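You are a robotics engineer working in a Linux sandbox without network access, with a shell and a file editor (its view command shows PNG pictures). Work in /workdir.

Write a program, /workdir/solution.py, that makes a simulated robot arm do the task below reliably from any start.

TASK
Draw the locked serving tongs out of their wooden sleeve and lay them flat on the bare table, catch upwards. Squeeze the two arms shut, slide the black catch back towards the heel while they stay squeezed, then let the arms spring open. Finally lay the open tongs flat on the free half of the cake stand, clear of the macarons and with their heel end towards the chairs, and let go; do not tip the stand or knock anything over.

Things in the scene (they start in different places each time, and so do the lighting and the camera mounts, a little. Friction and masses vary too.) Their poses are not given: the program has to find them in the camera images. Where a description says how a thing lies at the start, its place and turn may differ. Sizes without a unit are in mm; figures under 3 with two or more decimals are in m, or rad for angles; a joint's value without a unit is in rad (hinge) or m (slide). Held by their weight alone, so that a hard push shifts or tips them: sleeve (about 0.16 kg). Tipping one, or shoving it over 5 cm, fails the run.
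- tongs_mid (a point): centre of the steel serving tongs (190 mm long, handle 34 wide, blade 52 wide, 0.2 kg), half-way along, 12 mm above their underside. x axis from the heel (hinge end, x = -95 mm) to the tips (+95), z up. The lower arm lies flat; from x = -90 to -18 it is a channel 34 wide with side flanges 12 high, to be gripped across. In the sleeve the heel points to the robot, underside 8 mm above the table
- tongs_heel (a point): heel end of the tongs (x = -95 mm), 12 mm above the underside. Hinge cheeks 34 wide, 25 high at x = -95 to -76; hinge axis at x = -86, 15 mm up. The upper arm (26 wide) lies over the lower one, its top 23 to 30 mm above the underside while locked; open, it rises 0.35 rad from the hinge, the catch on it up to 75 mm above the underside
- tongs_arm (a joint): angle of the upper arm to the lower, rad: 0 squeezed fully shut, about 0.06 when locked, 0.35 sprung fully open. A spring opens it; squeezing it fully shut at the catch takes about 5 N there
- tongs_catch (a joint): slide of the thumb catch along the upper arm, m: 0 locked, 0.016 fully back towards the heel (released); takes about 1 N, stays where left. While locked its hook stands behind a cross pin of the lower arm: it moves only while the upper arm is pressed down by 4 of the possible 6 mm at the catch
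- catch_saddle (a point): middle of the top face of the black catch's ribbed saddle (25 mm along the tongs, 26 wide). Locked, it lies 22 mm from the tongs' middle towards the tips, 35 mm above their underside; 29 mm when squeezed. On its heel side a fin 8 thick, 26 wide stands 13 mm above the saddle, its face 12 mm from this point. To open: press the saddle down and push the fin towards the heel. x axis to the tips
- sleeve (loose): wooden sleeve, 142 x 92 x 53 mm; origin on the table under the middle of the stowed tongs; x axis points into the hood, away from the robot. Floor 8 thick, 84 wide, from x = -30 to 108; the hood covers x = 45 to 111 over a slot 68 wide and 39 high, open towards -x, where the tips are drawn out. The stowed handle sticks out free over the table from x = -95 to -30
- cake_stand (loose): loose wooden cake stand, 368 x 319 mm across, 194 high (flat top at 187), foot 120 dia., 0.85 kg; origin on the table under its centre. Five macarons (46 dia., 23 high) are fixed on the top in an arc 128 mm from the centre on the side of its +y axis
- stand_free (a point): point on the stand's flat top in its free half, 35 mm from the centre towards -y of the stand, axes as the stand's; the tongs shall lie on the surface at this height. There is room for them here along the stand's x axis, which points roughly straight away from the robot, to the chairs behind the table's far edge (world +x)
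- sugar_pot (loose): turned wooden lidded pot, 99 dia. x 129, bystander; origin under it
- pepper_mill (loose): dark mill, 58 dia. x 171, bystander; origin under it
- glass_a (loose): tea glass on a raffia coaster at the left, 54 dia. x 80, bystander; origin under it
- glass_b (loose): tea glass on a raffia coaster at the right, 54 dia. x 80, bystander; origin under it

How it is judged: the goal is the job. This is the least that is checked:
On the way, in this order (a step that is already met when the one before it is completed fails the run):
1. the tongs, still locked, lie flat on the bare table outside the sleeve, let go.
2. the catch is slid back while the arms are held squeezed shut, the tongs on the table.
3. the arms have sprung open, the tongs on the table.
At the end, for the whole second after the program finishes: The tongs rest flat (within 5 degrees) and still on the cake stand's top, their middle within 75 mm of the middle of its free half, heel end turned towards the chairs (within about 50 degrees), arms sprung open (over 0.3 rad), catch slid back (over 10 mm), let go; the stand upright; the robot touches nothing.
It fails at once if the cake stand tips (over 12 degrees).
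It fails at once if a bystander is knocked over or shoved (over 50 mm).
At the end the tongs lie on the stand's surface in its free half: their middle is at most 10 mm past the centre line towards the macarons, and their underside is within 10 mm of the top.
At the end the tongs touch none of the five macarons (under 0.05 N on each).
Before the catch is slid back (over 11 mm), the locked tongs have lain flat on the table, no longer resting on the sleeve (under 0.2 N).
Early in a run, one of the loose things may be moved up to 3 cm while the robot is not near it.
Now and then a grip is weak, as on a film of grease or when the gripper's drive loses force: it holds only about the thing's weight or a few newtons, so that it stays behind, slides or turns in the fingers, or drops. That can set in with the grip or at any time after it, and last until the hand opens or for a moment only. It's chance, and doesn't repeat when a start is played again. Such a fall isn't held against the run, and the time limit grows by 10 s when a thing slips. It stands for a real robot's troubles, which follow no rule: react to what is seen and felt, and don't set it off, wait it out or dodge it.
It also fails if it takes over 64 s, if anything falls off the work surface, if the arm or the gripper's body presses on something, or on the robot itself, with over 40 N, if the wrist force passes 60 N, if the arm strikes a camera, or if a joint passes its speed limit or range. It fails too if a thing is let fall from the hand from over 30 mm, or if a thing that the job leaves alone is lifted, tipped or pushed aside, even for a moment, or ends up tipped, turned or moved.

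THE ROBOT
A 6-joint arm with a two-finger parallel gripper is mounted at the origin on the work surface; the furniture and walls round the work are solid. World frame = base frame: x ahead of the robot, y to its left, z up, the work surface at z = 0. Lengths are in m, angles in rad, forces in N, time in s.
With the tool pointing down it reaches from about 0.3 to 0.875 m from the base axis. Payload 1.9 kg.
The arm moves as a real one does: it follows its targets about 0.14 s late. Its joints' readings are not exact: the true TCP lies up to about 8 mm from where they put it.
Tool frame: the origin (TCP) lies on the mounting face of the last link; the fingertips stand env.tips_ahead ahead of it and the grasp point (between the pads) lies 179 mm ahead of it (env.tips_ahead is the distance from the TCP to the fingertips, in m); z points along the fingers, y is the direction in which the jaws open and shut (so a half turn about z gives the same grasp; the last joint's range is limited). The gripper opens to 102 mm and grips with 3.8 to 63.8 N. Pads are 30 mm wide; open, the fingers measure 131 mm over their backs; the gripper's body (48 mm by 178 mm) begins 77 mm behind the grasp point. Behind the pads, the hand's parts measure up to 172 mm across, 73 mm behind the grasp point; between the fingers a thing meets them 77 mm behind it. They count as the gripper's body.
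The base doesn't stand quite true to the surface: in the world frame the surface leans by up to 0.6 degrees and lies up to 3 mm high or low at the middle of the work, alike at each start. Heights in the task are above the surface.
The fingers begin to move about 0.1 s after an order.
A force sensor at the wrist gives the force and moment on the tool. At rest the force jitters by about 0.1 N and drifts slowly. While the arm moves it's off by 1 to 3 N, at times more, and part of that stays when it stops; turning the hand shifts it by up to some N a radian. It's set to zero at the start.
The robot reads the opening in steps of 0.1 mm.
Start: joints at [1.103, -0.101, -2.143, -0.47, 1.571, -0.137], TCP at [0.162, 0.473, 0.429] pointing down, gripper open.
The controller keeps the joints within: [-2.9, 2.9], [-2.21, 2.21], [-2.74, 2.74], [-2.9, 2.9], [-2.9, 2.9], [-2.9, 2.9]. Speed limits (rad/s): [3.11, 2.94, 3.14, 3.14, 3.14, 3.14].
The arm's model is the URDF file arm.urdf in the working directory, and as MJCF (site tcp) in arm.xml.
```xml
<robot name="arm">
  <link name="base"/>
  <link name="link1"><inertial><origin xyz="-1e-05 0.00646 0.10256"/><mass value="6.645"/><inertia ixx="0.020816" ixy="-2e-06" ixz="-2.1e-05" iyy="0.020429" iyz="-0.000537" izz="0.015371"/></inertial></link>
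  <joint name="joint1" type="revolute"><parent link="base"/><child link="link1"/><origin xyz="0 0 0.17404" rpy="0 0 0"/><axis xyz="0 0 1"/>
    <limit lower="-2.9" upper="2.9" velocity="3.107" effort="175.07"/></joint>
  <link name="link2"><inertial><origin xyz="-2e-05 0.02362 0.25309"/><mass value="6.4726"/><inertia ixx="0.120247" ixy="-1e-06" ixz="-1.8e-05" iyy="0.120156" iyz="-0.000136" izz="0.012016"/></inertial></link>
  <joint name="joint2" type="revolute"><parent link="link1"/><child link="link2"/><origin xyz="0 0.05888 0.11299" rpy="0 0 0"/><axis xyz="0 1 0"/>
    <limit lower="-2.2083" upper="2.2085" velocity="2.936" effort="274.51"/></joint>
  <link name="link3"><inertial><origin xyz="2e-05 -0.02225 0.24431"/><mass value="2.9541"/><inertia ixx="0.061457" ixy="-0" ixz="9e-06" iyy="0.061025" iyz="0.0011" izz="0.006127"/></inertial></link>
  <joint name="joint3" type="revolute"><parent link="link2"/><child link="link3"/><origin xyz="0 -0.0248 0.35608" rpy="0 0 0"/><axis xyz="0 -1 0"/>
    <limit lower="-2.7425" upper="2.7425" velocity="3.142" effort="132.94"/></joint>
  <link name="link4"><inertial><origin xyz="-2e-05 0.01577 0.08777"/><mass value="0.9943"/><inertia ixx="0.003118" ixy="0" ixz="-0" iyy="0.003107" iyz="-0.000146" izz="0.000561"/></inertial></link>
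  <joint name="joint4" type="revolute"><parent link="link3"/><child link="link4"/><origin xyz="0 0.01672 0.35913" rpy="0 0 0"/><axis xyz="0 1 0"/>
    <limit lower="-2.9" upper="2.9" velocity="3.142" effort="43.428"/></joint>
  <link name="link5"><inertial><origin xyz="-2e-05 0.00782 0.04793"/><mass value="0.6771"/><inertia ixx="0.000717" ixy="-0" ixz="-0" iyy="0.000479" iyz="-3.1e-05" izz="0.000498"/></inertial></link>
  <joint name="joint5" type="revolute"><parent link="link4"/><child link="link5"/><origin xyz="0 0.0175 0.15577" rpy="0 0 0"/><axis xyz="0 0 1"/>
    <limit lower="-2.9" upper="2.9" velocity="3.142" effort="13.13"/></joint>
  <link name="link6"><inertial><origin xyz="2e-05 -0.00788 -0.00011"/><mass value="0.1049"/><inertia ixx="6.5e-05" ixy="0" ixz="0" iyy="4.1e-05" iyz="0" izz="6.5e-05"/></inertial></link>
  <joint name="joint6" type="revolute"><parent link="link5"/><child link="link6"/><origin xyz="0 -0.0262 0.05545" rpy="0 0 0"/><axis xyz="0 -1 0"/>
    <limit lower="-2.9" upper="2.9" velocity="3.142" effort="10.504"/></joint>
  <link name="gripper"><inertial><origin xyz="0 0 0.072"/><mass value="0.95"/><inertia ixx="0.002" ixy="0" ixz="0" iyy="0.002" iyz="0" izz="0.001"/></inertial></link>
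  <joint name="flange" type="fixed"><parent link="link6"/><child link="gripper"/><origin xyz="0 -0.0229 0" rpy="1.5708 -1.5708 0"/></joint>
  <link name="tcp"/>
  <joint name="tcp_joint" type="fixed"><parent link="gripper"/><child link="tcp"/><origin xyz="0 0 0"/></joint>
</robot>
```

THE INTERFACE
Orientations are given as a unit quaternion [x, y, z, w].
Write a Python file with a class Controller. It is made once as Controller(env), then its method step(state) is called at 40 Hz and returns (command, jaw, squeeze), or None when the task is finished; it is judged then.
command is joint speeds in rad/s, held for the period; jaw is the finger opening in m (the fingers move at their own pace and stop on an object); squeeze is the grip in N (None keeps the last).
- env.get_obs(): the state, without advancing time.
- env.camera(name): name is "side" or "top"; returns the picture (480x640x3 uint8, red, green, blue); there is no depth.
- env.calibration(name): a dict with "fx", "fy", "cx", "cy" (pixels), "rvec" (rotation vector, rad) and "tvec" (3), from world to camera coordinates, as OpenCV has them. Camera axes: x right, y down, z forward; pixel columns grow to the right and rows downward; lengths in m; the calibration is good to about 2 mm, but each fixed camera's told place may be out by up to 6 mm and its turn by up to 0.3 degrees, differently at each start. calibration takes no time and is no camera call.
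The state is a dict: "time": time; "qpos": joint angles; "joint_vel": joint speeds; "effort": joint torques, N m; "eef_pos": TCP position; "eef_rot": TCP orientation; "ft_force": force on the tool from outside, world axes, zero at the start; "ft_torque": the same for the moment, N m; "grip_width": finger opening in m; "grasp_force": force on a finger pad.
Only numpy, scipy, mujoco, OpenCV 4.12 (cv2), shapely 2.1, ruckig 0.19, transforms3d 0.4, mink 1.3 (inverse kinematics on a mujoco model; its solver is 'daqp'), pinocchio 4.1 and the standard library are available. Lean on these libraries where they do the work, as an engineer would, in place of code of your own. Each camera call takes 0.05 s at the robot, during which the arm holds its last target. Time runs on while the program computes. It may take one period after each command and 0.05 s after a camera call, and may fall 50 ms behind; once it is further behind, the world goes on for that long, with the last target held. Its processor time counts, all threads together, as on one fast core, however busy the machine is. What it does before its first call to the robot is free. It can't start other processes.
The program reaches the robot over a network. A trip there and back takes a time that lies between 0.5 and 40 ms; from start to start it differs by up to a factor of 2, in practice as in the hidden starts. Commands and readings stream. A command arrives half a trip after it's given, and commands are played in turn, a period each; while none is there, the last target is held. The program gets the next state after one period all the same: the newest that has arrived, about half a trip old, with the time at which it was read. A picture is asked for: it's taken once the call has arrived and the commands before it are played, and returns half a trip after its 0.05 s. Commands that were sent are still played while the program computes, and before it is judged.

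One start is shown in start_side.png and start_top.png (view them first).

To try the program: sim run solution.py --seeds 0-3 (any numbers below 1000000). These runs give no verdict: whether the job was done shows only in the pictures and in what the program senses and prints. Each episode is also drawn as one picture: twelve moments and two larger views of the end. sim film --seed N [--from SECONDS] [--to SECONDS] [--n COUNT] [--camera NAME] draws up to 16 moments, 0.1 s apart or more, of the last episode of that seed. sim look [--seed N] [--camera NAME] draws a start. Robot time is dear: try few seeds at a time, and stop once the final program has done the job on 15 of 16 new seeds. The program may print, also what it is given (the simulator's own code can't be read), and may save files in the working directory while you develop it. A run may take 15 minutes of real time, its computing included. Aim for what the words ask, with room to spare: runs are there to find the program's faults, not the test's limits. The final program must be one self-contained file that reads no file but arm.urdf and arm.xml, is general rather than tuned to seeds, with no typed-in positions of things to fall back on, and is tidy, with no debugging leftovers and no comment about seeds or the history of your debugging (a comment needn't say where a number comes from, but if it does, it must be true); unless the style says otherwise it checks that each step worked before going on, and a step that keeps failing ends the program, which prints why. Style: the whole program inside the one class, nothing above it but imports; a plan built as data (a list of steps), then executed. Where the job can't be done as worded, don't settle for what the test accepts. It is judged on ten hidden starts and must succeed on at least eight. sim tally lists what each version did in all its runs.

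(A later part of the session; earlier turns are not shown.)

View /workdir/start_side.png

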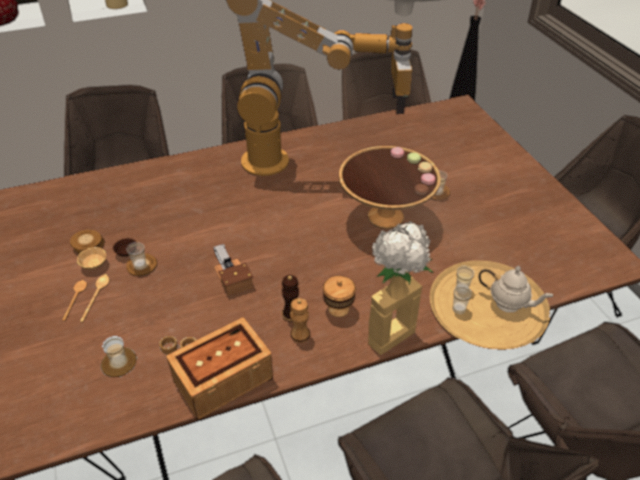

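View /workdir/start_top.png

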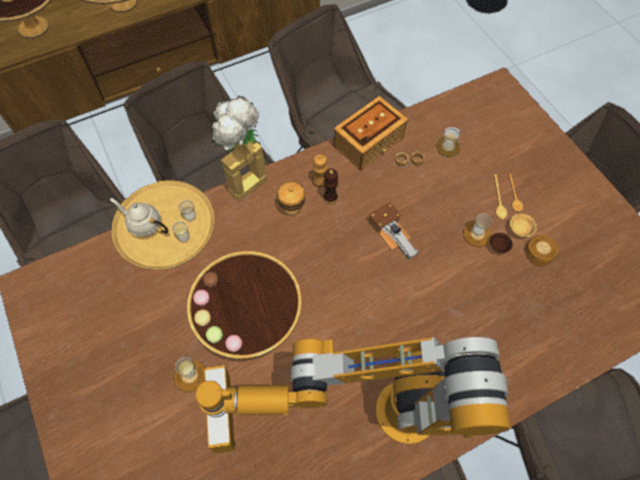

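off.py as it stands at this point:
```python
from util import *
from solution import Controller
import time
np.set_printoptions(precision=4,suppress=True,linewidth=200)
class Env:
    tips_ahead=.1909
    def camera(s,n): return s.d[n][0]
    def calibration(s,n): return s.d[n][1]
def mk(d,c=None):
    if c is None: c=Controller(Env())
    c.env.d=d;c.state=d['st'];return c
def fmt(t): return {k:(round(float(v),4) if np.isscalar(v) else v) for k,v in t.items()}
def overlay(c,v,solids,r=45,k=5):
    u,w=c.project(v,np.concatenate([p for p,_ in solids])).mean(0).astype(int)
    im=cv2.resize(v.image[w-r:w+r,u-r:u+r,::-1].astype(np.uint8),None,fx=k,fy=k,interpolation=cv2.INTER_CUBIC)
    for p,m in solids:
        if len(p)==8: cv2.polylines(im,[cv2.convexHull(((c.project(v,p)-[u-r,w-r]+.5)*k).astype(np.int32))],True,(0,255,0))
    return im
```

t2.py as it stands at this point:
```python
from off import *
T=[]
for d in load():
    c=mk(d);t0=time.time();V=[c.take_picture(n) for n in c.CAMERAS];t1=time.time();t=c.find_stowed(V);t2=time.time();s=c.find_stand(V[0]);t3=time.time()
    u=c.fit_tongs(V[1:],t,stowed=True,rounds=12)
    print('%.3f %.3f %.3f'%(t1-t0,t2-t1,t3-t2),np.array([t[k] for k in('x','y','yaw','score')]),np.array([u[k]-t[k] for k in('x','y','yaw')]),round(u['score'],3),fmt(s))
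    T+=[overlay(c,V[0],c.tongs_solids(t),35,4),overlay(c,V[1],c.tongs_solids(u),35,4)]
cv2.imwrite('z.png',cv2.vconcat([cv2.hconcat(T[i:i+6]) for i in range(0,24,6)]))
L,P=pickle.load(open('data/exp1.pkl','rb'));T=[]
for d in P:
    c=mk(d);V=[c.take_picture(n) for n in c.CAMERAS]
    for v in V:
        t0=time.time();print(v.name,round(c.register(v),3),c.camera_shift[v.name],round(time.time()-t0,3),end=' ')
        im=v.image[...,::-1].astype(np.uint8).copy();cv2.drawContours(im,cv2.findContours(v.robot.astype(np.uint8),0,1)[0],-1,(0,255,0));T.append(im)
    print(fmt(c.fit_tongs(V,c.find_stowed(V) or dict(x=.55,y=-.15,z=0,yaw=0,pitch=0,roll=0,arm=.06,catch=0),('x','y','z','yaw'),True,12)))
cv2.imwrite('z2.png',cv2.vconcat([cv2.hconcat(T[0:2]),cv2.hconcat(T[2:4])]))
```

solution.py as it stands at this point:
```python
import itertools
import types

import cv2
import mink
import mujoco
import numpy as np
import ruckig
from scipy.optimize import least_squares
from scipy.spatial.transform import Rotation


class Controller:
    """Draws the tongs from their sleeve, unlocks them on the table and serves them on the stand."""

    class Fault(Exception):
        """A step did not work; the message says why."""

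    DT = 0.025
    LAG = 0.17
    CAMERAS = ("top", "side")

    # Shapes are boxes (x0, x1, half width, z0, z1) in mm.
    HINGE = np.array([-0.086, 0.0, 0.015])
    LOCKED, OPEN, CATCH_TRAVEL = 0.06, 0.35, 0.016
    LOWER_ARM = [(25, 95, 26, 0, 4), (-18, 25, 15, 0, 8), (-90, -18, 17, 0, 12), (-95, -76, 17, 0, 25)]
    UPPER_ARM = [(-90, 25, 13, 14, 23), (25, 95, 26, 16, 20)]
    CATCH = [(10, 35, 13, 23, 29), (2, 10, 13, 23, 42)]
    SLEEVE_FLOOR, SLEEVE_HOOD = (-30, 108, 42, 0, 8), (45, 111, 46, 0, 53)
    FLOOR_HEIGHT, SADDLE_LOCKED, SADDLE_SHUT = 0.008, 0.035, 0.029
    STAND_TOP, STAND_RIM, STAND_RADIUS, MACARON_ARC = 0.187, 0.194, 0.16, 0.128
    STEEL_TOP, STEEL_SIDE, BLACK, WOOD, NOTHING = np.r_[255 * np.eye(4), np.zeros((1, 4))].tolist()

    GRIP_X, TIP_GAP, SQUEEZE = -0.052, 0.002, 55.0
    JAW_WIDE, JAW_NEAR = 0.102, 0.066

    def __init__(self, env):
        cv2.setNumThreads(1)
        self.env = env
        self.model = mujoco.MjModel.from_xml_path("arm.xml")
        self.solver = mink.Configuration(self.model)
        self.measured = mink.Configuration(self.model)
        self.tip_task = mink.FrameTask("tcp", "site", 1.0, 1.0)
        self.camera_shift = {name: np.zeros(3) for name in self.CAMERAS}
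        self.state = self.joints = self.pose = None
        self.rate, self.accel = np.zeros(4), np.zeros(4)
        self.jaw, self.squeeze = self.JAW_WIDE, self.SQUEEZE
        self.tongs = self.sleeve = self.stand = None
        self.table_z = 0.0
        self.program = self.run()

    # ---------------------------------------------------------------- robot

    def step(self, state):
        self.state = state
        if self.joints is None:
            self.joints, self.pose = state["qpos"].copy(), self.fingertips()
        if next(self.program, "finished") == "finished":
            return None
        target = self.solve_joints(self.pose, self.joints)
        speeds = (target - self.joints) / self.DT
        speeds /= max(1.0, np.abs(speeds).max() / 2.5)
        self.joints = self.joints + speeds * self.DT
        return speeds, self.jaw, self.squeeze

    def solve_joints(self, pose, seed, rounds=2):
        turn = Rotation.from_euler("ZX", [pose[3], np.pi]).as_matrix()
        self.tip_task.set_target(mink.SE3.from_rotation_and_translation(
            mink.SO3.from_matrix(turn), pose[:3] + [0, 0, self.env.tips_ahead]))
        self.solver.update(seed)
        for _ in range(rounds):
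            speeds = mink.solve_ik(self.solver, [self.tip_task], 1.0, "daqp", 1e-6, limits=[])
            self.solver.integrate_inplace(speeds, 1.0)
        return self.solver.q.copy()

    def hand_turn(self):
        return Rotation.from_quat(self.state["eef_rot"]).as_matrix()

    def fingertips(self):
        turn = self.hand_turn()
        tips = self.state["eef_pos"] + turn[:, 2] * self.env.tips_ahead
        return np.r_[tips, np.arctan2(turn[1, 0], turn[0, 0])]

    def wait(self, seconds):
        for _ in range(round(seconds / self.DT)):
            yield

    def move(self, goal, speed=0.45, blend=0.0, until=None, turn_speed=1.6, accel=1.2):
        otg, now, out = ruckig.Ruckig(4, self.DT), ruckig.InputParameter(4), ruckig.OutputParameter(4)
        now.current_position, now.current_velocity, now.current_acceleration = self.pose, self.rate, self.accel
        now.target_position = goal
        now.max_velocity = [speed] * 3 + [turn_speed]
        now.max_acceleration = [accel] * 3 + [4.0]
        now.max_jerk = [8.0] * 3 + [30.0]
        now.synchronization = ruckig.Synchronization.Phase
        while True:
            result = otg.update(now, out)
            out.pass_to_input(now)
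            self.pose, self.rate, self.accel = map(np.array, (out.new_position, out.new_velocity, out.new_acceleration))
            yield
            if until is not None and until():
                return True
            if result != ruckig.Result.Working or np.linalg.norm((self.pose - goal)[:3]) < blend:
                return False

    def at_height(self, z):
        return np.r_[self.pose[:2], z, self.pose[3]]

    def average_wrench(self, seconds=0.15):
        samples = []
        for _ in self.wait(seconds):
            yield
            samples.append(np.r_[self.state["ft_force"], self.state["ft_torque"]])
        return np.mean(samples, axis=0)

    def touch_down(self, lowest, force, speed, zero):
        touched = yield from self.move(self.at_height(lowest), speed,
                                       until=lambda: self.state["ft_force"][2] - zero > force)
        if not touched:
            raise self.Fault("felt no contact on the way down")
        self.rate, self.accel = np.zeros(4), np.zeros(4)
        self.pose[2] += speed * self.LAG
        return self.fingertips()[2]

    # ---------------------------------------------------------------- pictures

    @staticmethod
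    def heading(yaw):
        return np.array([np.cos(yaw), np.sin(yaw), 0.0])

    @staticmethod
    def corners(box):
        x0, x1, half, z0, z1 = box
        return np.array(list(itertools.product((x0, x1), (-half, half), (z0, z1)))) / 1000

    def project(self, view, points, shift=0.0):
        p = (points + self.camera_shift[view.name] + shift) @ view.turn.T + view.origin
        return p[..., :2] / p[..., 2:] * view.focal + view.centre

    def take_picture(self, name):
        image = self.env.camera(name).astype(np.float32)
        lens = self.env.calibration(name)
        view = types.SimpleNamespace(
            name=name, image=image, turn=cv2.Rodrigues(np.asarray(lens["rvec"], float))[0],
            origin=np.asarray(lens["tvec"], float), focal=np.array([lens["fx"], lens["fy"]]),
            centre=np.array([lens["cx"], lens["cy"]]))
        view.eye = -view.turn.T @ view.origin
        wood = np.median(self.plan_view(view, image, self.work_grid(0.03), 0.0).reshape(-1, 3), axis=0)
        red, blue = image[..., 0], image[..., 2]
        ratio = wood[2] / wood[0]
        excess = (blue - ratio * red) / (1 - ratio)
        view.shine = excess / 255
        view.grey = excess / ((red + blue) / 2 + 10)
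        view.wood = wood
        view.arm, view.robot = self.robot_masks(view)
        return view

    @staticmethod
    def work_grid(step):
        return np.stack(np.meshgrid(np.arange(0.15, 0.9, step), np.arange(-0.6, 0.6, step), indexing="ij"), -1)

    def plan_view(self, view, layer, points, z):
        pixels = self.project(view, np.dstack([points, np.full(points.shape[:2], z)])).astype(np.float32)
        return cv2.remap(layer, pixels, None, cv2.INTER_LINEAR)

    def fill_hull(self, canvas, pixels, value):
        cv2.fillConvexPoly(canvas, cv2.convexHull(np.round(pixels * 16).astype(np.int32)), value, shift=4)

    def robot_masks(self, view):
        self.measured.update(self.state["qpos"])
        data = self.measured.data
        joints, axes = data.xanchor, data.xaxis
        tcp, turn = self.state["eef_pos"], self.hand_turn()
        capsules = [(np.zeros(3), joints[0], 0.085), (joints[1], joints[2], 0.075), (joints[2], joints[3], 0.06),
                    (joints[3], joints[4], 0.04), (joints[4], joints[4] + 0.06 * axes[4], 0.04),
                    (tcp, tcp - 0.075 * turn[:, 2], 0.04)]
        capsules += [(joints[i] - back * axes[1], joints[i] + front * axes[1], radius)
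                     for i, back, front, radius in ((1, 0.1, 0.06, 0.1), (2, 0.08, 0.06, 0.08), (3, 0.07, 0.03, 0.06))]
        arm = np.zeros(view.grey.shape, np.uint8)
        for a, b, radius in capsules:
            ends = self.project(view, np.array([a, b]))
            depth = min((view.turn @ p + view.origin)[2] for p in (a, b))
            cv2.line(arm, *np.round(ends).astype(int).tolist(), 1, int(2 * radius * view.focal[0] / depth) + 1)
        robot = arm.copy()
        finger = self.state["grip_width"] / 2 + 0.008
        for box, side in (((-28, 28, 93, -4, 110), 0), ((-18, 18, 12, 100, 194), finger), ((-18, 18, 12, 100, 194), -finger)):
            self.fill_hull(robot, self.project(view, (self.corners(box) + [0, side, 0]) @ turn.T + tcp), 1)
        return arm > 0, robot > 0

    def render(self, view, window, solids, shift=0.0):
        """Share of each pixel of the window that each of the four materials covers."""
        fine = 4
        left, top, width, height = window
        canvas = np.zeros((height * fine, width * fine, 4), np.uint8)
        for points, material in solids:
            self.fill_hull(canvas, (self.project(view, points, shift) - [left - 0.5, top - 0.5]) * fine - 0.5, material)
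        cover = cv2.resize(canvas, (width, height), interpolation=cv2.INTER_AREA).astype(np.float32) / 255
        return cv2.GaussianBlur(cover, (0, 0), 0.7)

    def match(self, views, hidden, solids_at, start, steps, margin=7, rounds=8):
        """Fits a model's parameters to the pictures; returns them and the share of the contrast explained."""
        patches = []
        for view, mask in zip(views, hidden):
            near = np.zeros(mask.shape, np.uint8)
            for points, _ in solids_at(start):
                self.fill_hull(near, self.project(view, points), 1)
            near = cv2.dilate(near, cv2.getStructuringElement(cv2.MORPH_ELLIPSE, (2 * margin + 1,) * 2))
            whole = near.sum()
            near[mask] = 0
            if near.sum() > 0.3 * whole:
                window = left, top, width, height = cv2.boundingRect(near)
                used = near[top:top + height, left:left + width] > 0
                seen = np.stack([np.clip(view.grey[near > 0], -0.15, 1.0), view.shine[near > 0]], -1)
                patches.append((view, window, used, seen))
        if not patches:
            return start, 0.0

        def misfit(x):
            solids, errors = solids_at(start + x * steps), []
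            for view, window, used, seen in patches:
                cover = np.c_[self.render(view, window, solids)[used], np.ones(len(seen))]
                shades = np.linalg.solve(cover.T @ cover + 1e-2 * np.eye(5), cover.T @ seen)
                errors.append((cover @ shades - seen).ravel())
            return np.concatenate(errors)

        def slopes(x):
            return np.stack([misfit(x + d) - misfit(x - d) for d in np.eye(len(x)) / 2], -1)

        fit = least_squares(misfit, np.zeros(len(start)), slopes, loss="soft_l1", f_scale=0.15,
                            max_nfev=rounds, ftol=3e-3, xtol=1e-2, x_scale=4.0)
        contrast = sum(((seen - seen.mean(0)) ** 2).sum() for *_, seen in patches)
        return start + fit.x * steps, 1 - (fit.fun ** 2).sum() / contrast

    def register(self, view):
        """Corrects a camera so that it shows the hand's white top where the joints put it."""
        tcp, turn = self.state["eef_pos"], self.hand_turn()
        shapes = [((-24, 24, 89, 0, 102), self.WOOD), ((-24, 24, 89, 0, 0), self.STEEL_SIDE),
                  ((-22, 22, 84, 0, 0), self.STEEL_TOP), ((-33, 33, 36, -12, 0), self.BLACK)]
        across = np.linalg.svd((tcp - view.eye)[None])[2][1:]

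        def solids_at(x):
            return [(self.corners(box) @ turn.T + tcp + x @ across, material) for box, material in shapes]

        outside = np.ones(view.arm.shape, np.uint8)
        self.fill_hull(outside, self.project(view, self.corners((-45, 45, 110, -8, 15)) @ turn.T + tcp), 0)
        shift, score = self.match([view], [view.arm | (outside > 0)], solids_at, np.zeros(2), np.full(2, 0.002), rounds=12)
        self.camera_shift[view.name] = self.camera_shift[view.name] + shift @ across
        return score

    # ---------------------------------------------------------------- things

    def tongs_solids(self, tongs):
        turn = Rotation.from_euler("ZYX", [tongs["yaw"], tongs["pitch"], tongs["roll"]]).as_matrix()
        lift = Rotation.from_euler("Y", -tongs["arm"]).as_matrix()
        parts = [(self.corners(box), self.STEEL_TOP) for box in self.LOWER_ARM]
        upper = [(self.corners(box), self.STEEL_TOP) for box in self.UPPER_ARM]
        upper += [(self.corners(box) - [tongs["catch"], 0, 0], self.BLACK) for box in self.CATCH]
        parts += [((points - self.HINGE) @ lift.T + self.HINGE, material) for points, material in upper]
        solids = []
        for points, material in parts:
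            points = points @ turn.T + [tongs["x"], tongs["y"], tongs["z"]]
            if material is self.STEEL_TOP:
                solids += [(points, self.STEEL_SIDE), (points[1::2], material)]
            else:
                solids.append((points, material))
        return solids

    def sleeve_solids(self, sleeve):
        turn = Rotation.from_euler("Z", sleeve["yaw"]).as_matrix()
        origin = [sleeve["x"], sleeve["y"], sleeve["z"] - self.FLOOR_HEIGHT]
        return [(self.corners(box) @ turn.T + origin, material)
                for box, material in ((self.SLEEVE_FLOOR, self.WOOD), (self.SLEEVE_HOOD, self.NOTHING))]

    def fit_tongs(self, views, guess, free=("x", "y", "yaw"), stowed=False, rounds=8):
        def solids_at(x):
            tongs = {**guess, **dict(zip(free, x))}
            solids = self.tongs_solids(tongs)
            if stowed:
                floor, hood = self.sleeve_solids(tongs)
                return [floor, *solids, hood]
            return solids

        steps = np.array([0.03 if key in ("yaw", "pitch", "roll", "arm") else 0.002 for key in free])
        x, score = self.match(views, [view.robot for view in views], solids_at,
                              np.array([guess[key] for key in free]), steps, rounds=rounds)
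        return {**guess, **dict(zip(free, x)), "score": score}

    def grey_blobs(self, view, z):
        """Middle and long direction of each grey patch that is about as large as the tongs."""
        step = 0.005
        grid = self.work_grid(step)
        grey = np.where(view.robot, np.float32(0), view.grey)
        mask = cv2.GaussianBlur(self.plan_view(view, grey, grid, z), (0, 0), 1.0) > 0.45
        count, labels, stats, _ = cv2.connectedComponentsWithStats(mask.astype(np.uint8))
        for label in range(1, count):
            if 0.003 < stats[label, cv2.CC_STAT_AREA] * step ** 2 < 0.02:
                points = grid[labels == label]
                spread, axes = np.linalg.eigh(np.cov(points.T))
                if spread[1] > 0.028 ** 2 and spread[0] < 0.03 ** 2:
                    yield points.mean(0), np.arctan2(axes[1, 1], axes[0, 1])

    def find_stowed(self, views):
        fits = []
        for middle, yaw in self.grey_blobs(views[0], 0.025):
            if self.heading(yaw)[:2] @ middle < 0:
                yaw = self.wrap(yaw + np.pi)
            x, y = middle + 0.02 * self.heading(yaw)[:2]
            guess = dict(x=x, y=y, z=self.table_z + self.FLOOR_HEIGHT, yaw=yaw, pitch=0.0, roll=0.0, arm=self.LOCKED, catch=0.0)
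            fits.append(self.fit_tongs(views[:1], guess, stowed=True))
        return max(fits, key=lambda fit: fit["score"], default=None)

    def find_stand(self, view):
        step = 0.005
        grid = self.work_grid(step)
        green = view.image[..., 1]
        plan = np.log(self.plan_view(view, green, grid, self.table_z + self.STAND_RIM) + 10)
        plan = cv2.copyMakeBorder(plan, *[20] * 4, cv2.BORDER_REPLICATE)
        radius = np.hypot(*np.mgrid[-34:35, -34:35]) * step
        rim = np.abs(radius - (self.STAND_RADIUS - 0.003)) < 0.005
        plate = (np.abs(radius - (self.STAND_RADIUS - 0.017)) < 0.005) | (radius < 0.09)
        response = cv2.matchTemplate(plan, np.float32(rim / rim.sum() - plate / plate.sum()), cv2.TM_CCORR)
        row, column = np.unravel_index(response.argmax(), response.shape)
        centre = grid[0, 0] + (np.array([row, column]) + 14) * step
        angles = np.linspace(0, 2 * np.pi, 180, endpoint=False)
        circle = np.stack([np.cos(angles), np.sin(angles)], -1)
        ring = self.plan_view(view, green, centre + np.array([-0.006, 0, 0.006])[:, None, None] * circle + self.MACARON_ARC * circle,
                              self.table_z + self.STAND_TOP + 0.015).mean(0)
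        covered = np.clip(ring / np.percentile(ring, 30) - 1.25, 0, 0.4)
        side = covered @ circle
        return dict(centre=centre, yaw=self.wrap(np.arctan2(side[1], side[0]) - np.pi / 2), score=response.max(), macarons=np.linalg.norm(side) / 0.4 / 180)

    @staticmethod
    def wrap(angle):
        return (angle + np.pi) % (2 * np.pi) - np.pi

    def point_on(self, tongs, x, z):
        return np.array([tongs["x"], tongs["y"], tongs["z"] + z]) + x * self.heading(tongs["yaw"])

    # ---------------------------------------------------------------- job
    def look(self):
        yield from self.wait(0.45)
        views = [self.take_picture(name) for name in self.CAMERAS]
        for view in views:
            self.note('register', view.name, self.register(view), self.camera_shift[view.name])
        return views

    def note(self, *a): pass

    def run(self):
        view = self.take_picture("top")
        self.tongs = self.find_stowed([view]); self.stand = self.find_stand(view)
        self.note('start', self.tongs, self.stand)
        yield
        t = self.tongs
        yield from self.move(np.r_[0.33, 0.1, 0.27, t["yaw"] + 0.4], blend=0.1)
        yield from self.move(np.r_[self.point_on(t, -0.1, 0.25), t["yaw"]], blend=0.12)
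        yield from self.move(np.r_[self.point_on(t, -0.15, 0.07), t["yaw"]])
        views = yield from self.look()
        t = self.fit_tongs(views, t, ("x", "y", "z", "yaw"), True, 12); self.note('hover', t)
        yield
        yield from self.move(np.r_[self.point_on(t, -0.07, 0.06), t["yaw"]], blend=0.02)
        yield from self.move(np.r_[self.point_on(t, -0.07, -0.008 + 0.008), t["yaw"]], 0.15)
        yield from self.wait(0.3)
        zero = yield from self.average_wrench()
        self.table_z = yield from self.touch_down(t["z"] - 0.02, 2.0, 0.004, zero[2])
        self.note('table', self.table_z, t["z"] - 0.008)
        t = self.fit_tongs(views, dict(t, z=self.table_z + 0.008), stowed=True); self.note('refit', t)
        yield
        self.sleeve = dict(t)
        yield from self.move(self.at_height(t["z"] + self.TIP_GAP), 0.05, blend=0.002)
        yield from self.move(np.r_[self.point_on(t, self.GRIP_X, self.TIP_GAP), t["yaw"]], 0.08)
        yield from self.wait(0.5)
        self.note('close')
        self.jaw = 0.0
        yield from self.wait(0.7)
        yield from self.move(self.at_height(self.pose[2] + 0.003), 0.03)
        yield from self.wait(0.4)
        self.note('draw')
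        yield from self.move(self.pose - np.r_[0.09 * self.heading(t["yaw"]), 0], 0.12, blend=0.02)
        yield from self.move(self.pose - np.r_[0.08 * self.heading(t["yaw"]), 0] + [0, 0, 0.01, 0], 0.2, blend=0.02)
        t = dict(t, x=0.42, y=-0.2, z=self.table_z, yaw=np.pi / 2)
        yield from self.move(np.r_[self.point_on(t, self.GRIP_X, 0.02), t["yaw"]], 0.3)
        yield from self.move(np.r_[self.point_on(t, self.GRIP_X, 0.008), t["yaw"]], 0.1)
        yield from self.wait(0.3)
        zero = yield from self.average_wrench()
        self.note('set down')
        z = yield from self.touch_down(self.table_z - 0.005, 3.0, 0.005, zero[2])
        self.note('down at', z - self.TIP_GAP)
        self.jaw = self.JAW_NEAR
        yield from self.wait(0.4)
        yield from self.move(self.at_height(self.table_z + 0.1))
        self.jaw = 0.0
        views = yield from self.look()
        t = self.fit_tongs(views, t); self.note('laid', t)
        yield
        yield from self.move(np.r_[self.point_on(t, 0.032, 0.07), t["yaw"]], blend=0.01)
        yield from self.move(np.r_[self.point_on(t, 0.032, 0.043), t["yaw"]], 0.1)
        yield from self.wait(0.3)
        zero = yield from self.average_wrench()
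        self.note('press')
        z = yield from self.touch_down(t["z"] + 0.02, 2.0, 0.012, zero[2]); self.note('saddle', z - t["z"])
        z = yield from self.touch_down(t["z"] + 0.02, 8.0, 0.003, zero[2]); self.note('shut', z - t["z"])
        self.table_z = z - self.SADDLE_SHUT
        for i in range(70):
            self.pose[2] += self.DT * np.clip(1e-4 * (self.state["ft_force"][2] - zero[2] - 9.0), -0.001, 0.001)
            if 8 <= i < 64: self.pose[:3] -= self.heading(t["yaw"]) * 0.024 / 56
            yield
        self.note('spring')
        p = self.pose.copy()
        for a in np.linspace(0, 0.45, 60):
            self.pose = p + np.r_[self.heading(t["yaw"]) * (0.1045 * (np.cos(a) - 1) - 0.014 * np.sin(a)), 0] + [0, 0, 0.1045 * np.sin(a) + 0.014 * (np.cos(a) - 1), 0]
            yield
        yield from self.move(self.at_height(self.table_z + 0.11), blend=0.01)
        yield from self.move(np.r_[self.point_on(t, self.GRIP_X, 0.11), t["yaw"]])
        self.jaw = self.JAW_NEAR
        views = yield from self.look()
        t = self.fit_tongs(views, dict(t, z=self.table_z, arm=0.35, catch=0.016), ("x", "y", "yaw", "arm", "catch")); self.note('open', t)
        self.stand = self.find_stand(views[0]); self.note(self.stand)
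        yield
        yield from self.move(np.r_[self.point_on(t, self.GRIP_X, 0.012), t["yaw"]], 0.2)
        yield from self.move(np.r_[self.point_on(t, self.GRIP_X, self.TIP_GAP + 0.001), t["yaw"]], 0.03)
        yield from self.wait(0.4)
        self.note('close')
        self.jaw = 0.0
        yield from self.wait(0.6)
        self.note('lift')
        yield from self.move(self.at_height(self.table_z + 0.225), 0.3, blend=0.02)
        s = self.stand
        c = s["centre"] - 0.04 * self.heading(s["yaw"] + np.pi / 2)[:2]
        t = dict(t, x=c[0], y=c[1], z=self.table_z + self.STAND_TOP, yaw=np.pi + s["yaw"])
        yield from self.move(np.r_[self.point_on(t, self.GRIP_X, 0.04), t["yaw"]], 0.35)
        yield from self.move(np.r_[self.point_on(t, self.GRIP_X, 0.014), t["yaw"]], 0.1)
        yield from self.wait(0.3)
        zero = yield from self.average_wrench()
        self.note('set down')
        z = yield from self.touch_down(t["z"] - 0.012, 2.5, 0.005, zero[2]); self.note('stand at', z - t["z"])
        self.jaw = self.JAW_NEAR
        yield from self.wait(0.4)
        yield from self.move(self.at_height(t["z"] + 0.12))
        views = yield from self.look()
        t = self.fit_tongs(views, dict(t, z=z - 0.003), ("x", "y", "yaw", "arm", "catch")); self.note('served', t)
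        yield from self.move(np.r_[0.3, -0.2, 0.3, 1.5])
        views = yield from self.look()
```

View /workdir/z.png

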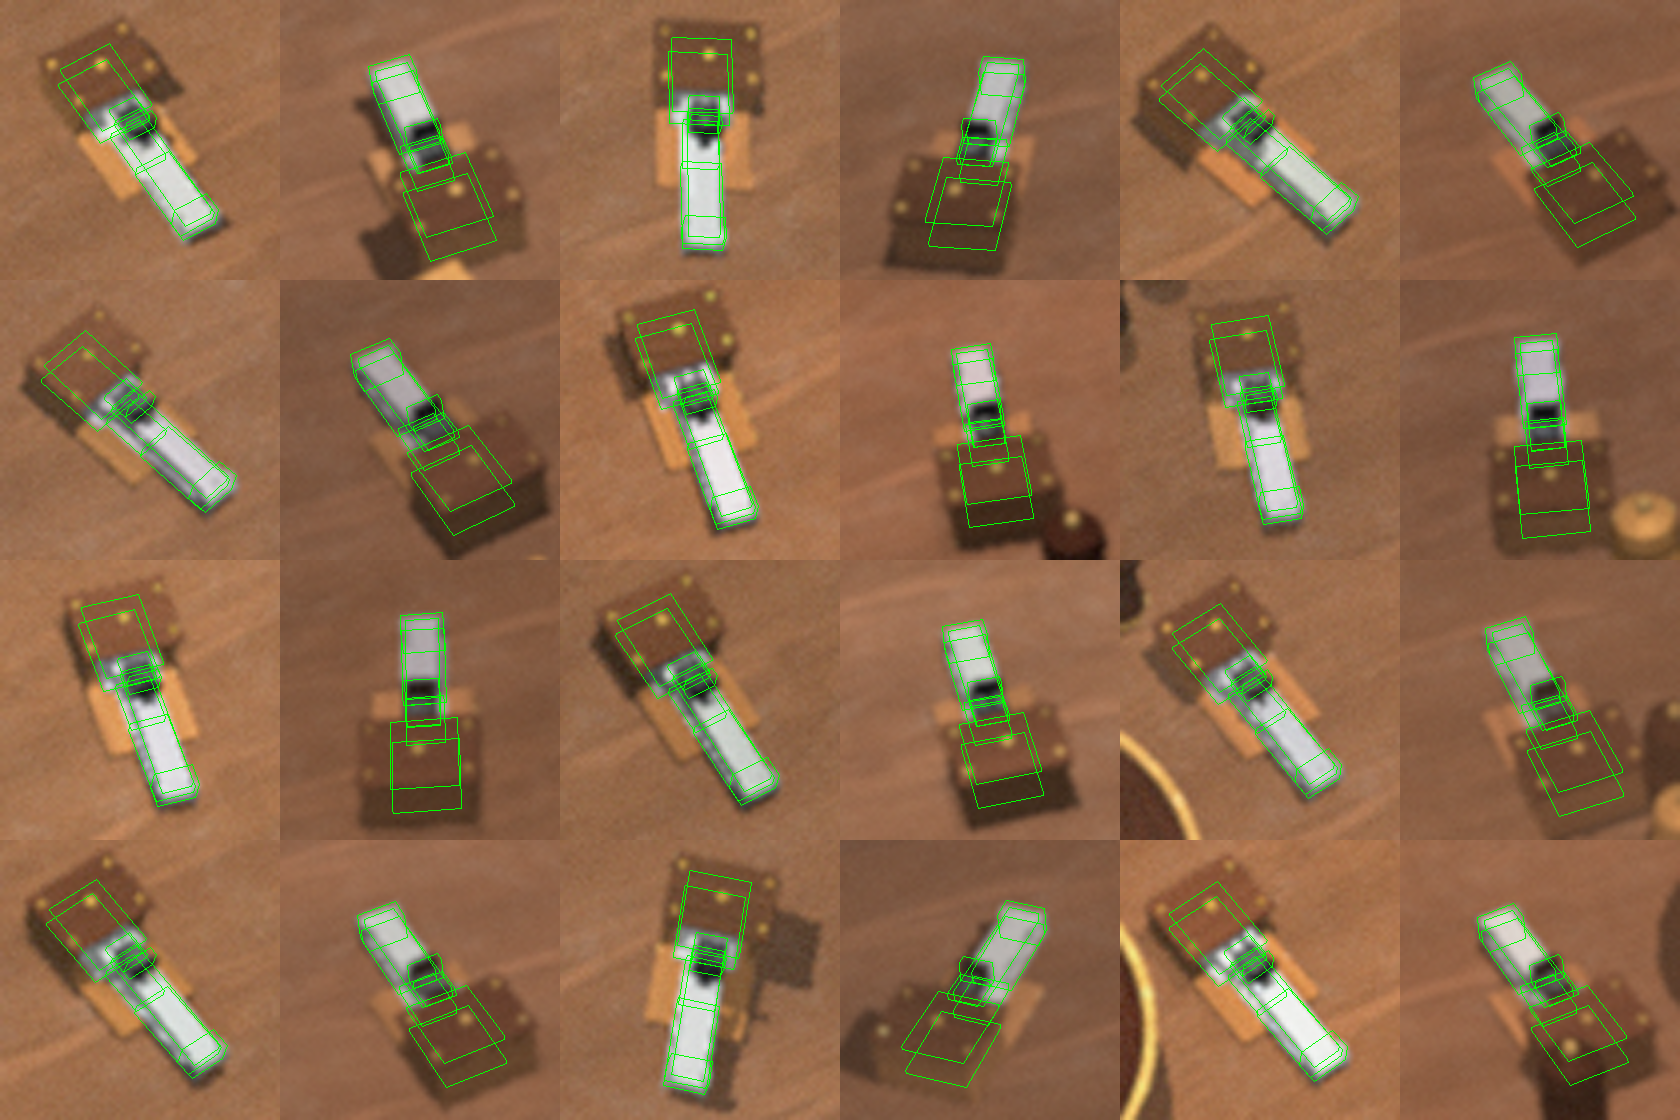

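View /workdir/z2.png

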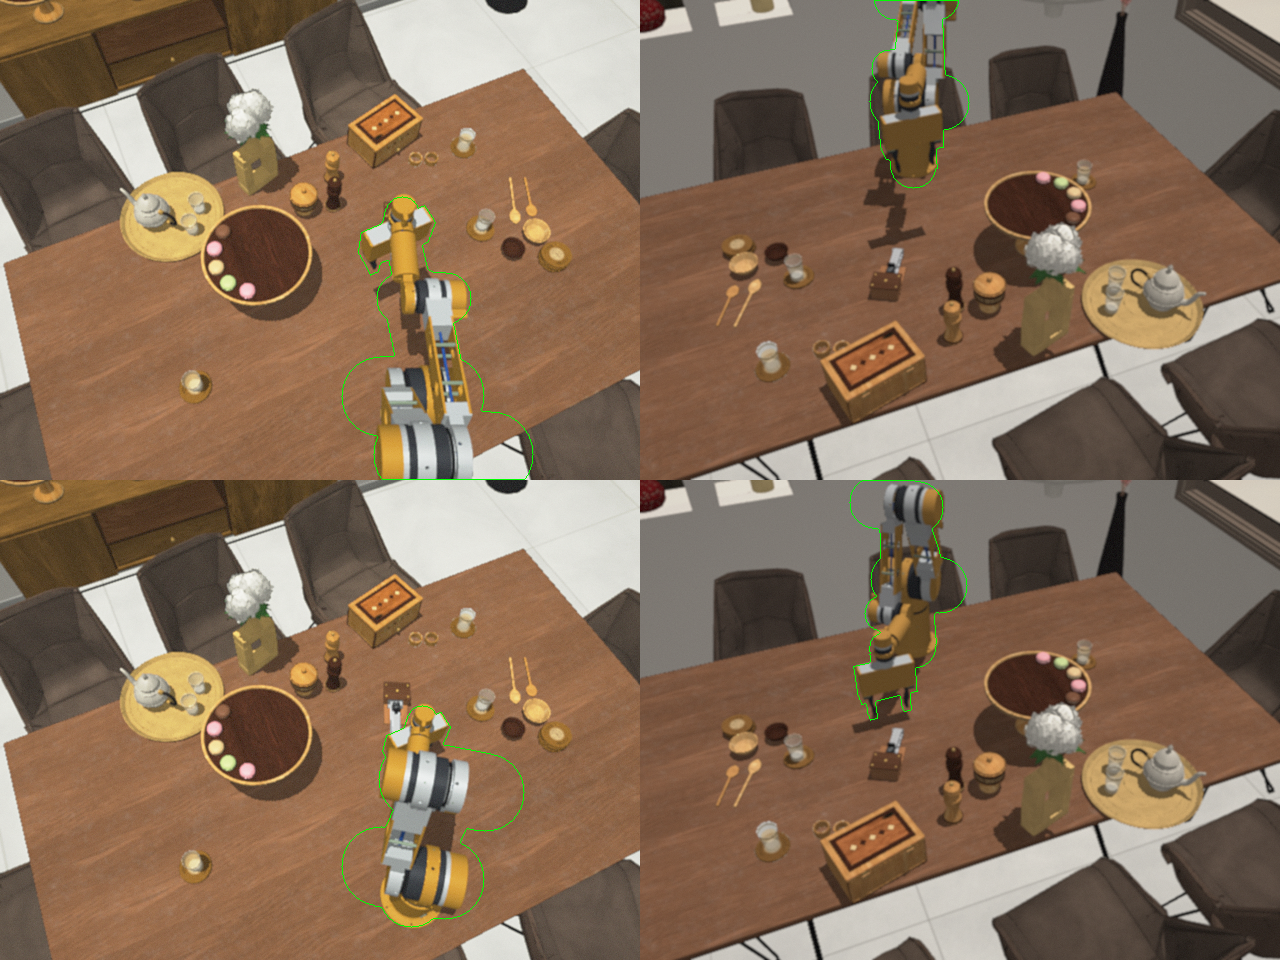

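```bash
cd /workdir; python - <<'E'
s=open('solution.py').read()
a=s.index("        capsules = [(np.zeros(3)");b=s.index("        finger = self.state")
s=s[:a]+'''        across = axes[1]
        cylinders = [(np.zeros(3), joints[0] + [0, 0, 0.1], 0.085), (joints[1], joints[2], 0.065), (joints[2], joints[3], 0.05),
                     (joints[1] - 0.14 * across, joints[1] + 0.075 * across, 0.085),
                     (joints[2] - 0.085 * across, joints[2] + 0.085 * across, 0.07),
                     (joints[3] - 0.12 * across, joints[3] + 0.06 * across, 0.055),
                     (joints[3] + 0.0175 * across, joints[4] + 0.06 * axes[4], 0.038),
                     (tcp - 0.005 * turn[:, 2], tcp - 0.085 * turn[:, 2], 0.036)]
        angles = np.linspace(0, 2 * np.pi, 12, endpoint=False)
        circle = np.stack([np.cos(angles), np.sin(angles)], -1)
        arm, robot = np.zeros((2, *view.grey.shape), np.uint8)
        for a, b, radius in cylinders:
            ring = radius * circle @ np.linalg.svd((b - a)[None])[2][1:]
            outline = self.project(view, np.r_[a + ring, b + ring])
            self.fill_hull(robot, outline, 1)
            if max(a[2], b[2]) > tcp[2] and np.linalg.norm((a + b) / 2 - view.eye) < np.linalg.norm(tcp - view.eye) + 0.1:
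                self.fill_hull(arm, outline, 1)
'''+s[b:]
s=s.replace("""            whole = near.sum()
            near[mask] = 0
            if near.sum() > 0.3 * whole:""","""            near[mask] = 0
            if near.sum() > 250:""")
open('solution.py','w').write(s)
E
cat > t3.py <<'E'
from off import *
T=[]
for d in load():
    c=mk(d);v=c.take_picture('top');s=c.find_stand(v);x,y=s['centre']
    r=rect(*d['top'],.194,x-.21,x+.21,y-.21,y+.21,.0014)[:300,:300].copy();cv2.circle(r,(150,150),int(.16/.0014),(0,255,0));cv2.circle(r,(150,150),int(.128/.0014),(0,255,0));T.append(r)
cv2.imwrite('z.png',cv2.vconcat([cv2.hconcat(T[i:i+6]) for i in range(0,12,6)]))
L,P=pickle.load(open('data/exp1.pkl','rb'));T=[]
for d in P:
    c=mk(d);V=[c.take_picture(n) for n in c.CAMERAS]
    for v in V:
        t0=time.time();print(v.name,round(c.register(v),3),c.camera_shift[v.name],round(time.time()-t0,3),end=' ')
        im=v.image[...,::-1].astype(np.uint8).copy();cv2.drawContours(im,cv2.findContours(v.robot.astype(np.uint8),0,1)[0],-1,(0,255,0));cv2.drawContours(im,cv2.findContours(v.arm.astype(np.uint8),0,1)[0],-1,(255,0,0));T.append(im)
    print(fmt(c.fit_tongs(V,dict(x=.556,y=-.245,z=0.008,yaw=-.49,pitch=0,roll=0,arm=.06,catch=0),('x','y','z','yaw'),True,12)))
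cv2.imwrite('z2.png',cv2.vconcat([cv2.hconcat(T[0:2]),cv2.hconcat(T[2:4])]))
E
python t3.py
```

View /workdir/z.png

View /workdir/z2.png

```text
top 0.977 [ 0.004  -0.0022  0.0025] 0.034 side 0.9 [-0.004   0.0047  0.0081] 0.009 {'x': 0.5424, 'y': -0.2417, 'z': -0.0071, 'yaw': -0.4652, 'pitch': 0.0, 'roll': 0.0, 'arm': 0.06, 'catch': 0.0, 'score': 0.8944}
top 0.798 [ 0.0049 -0.003   0.0029] 0.017 side 0.948 [-0.0034  0.0034  0.0052] 0.014 {'x': 0.5561, 'y': -0.2463, 'z': 0.0105, 'yaw': -0.4895, 'pitch': 0.0, 'roll': 0.0, 'arm': 0.06, 'catch': 0.0, 'score': 0.8798}
top 0.601 [ 0.0049 -0.003   0.0029] 0.017 side 0.985 [-0.0053  0.0037  0.0078] 0.014 {'x': 0.5562, 'y': -0.2457, 'z': 0.0057, 'yaw': -0.4781, 'pitch': 0.0, 'roll': 0.0, 'arm': 0.06, 'catch': 0.0, 'score': 0.8267}
top 0.595 [ 0.0042 -0.003   0.0027] 0.017 side 0.986 [-0.0053  0.0037  0.0077] 0.014 {'x': 0.5565, 'y': -0.2454, 'z': 0.0058, 'yaw': -0.4725, 'pitch': 0.0, 'roll': 0.0, 'arm': 0.06, 'catch': 0.0, 'score': 0.8186}
top 0.802 [ 0.0049 -0.0032  0.003 ] 0.01 side 0.948 [-0.0036  0.0032  0.0055] 0.021 {'x': 0.5563, 'y': -0.2463, 'z': 0.0102, 'yaw': -0.4934, 'pitch': 0.0, 'roll': 0.0, 'arm': 0.06, 'catch': 0.0, 'score': 0.8765}
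top 0.802 [ 0.0049 -0.0027  0.0028] 0.014 side 0.948 [-0.0038  0.0033  0.0057] 0.014 {'x': 0.5552, 'y': -0.2462, 'z': 0.0088, 'yaw': -0.4915, 'pitch': 0.0, 'roll': 0.0, 'arm': 0.06, 'catch': 0.0, 'score': 0.8691}
```

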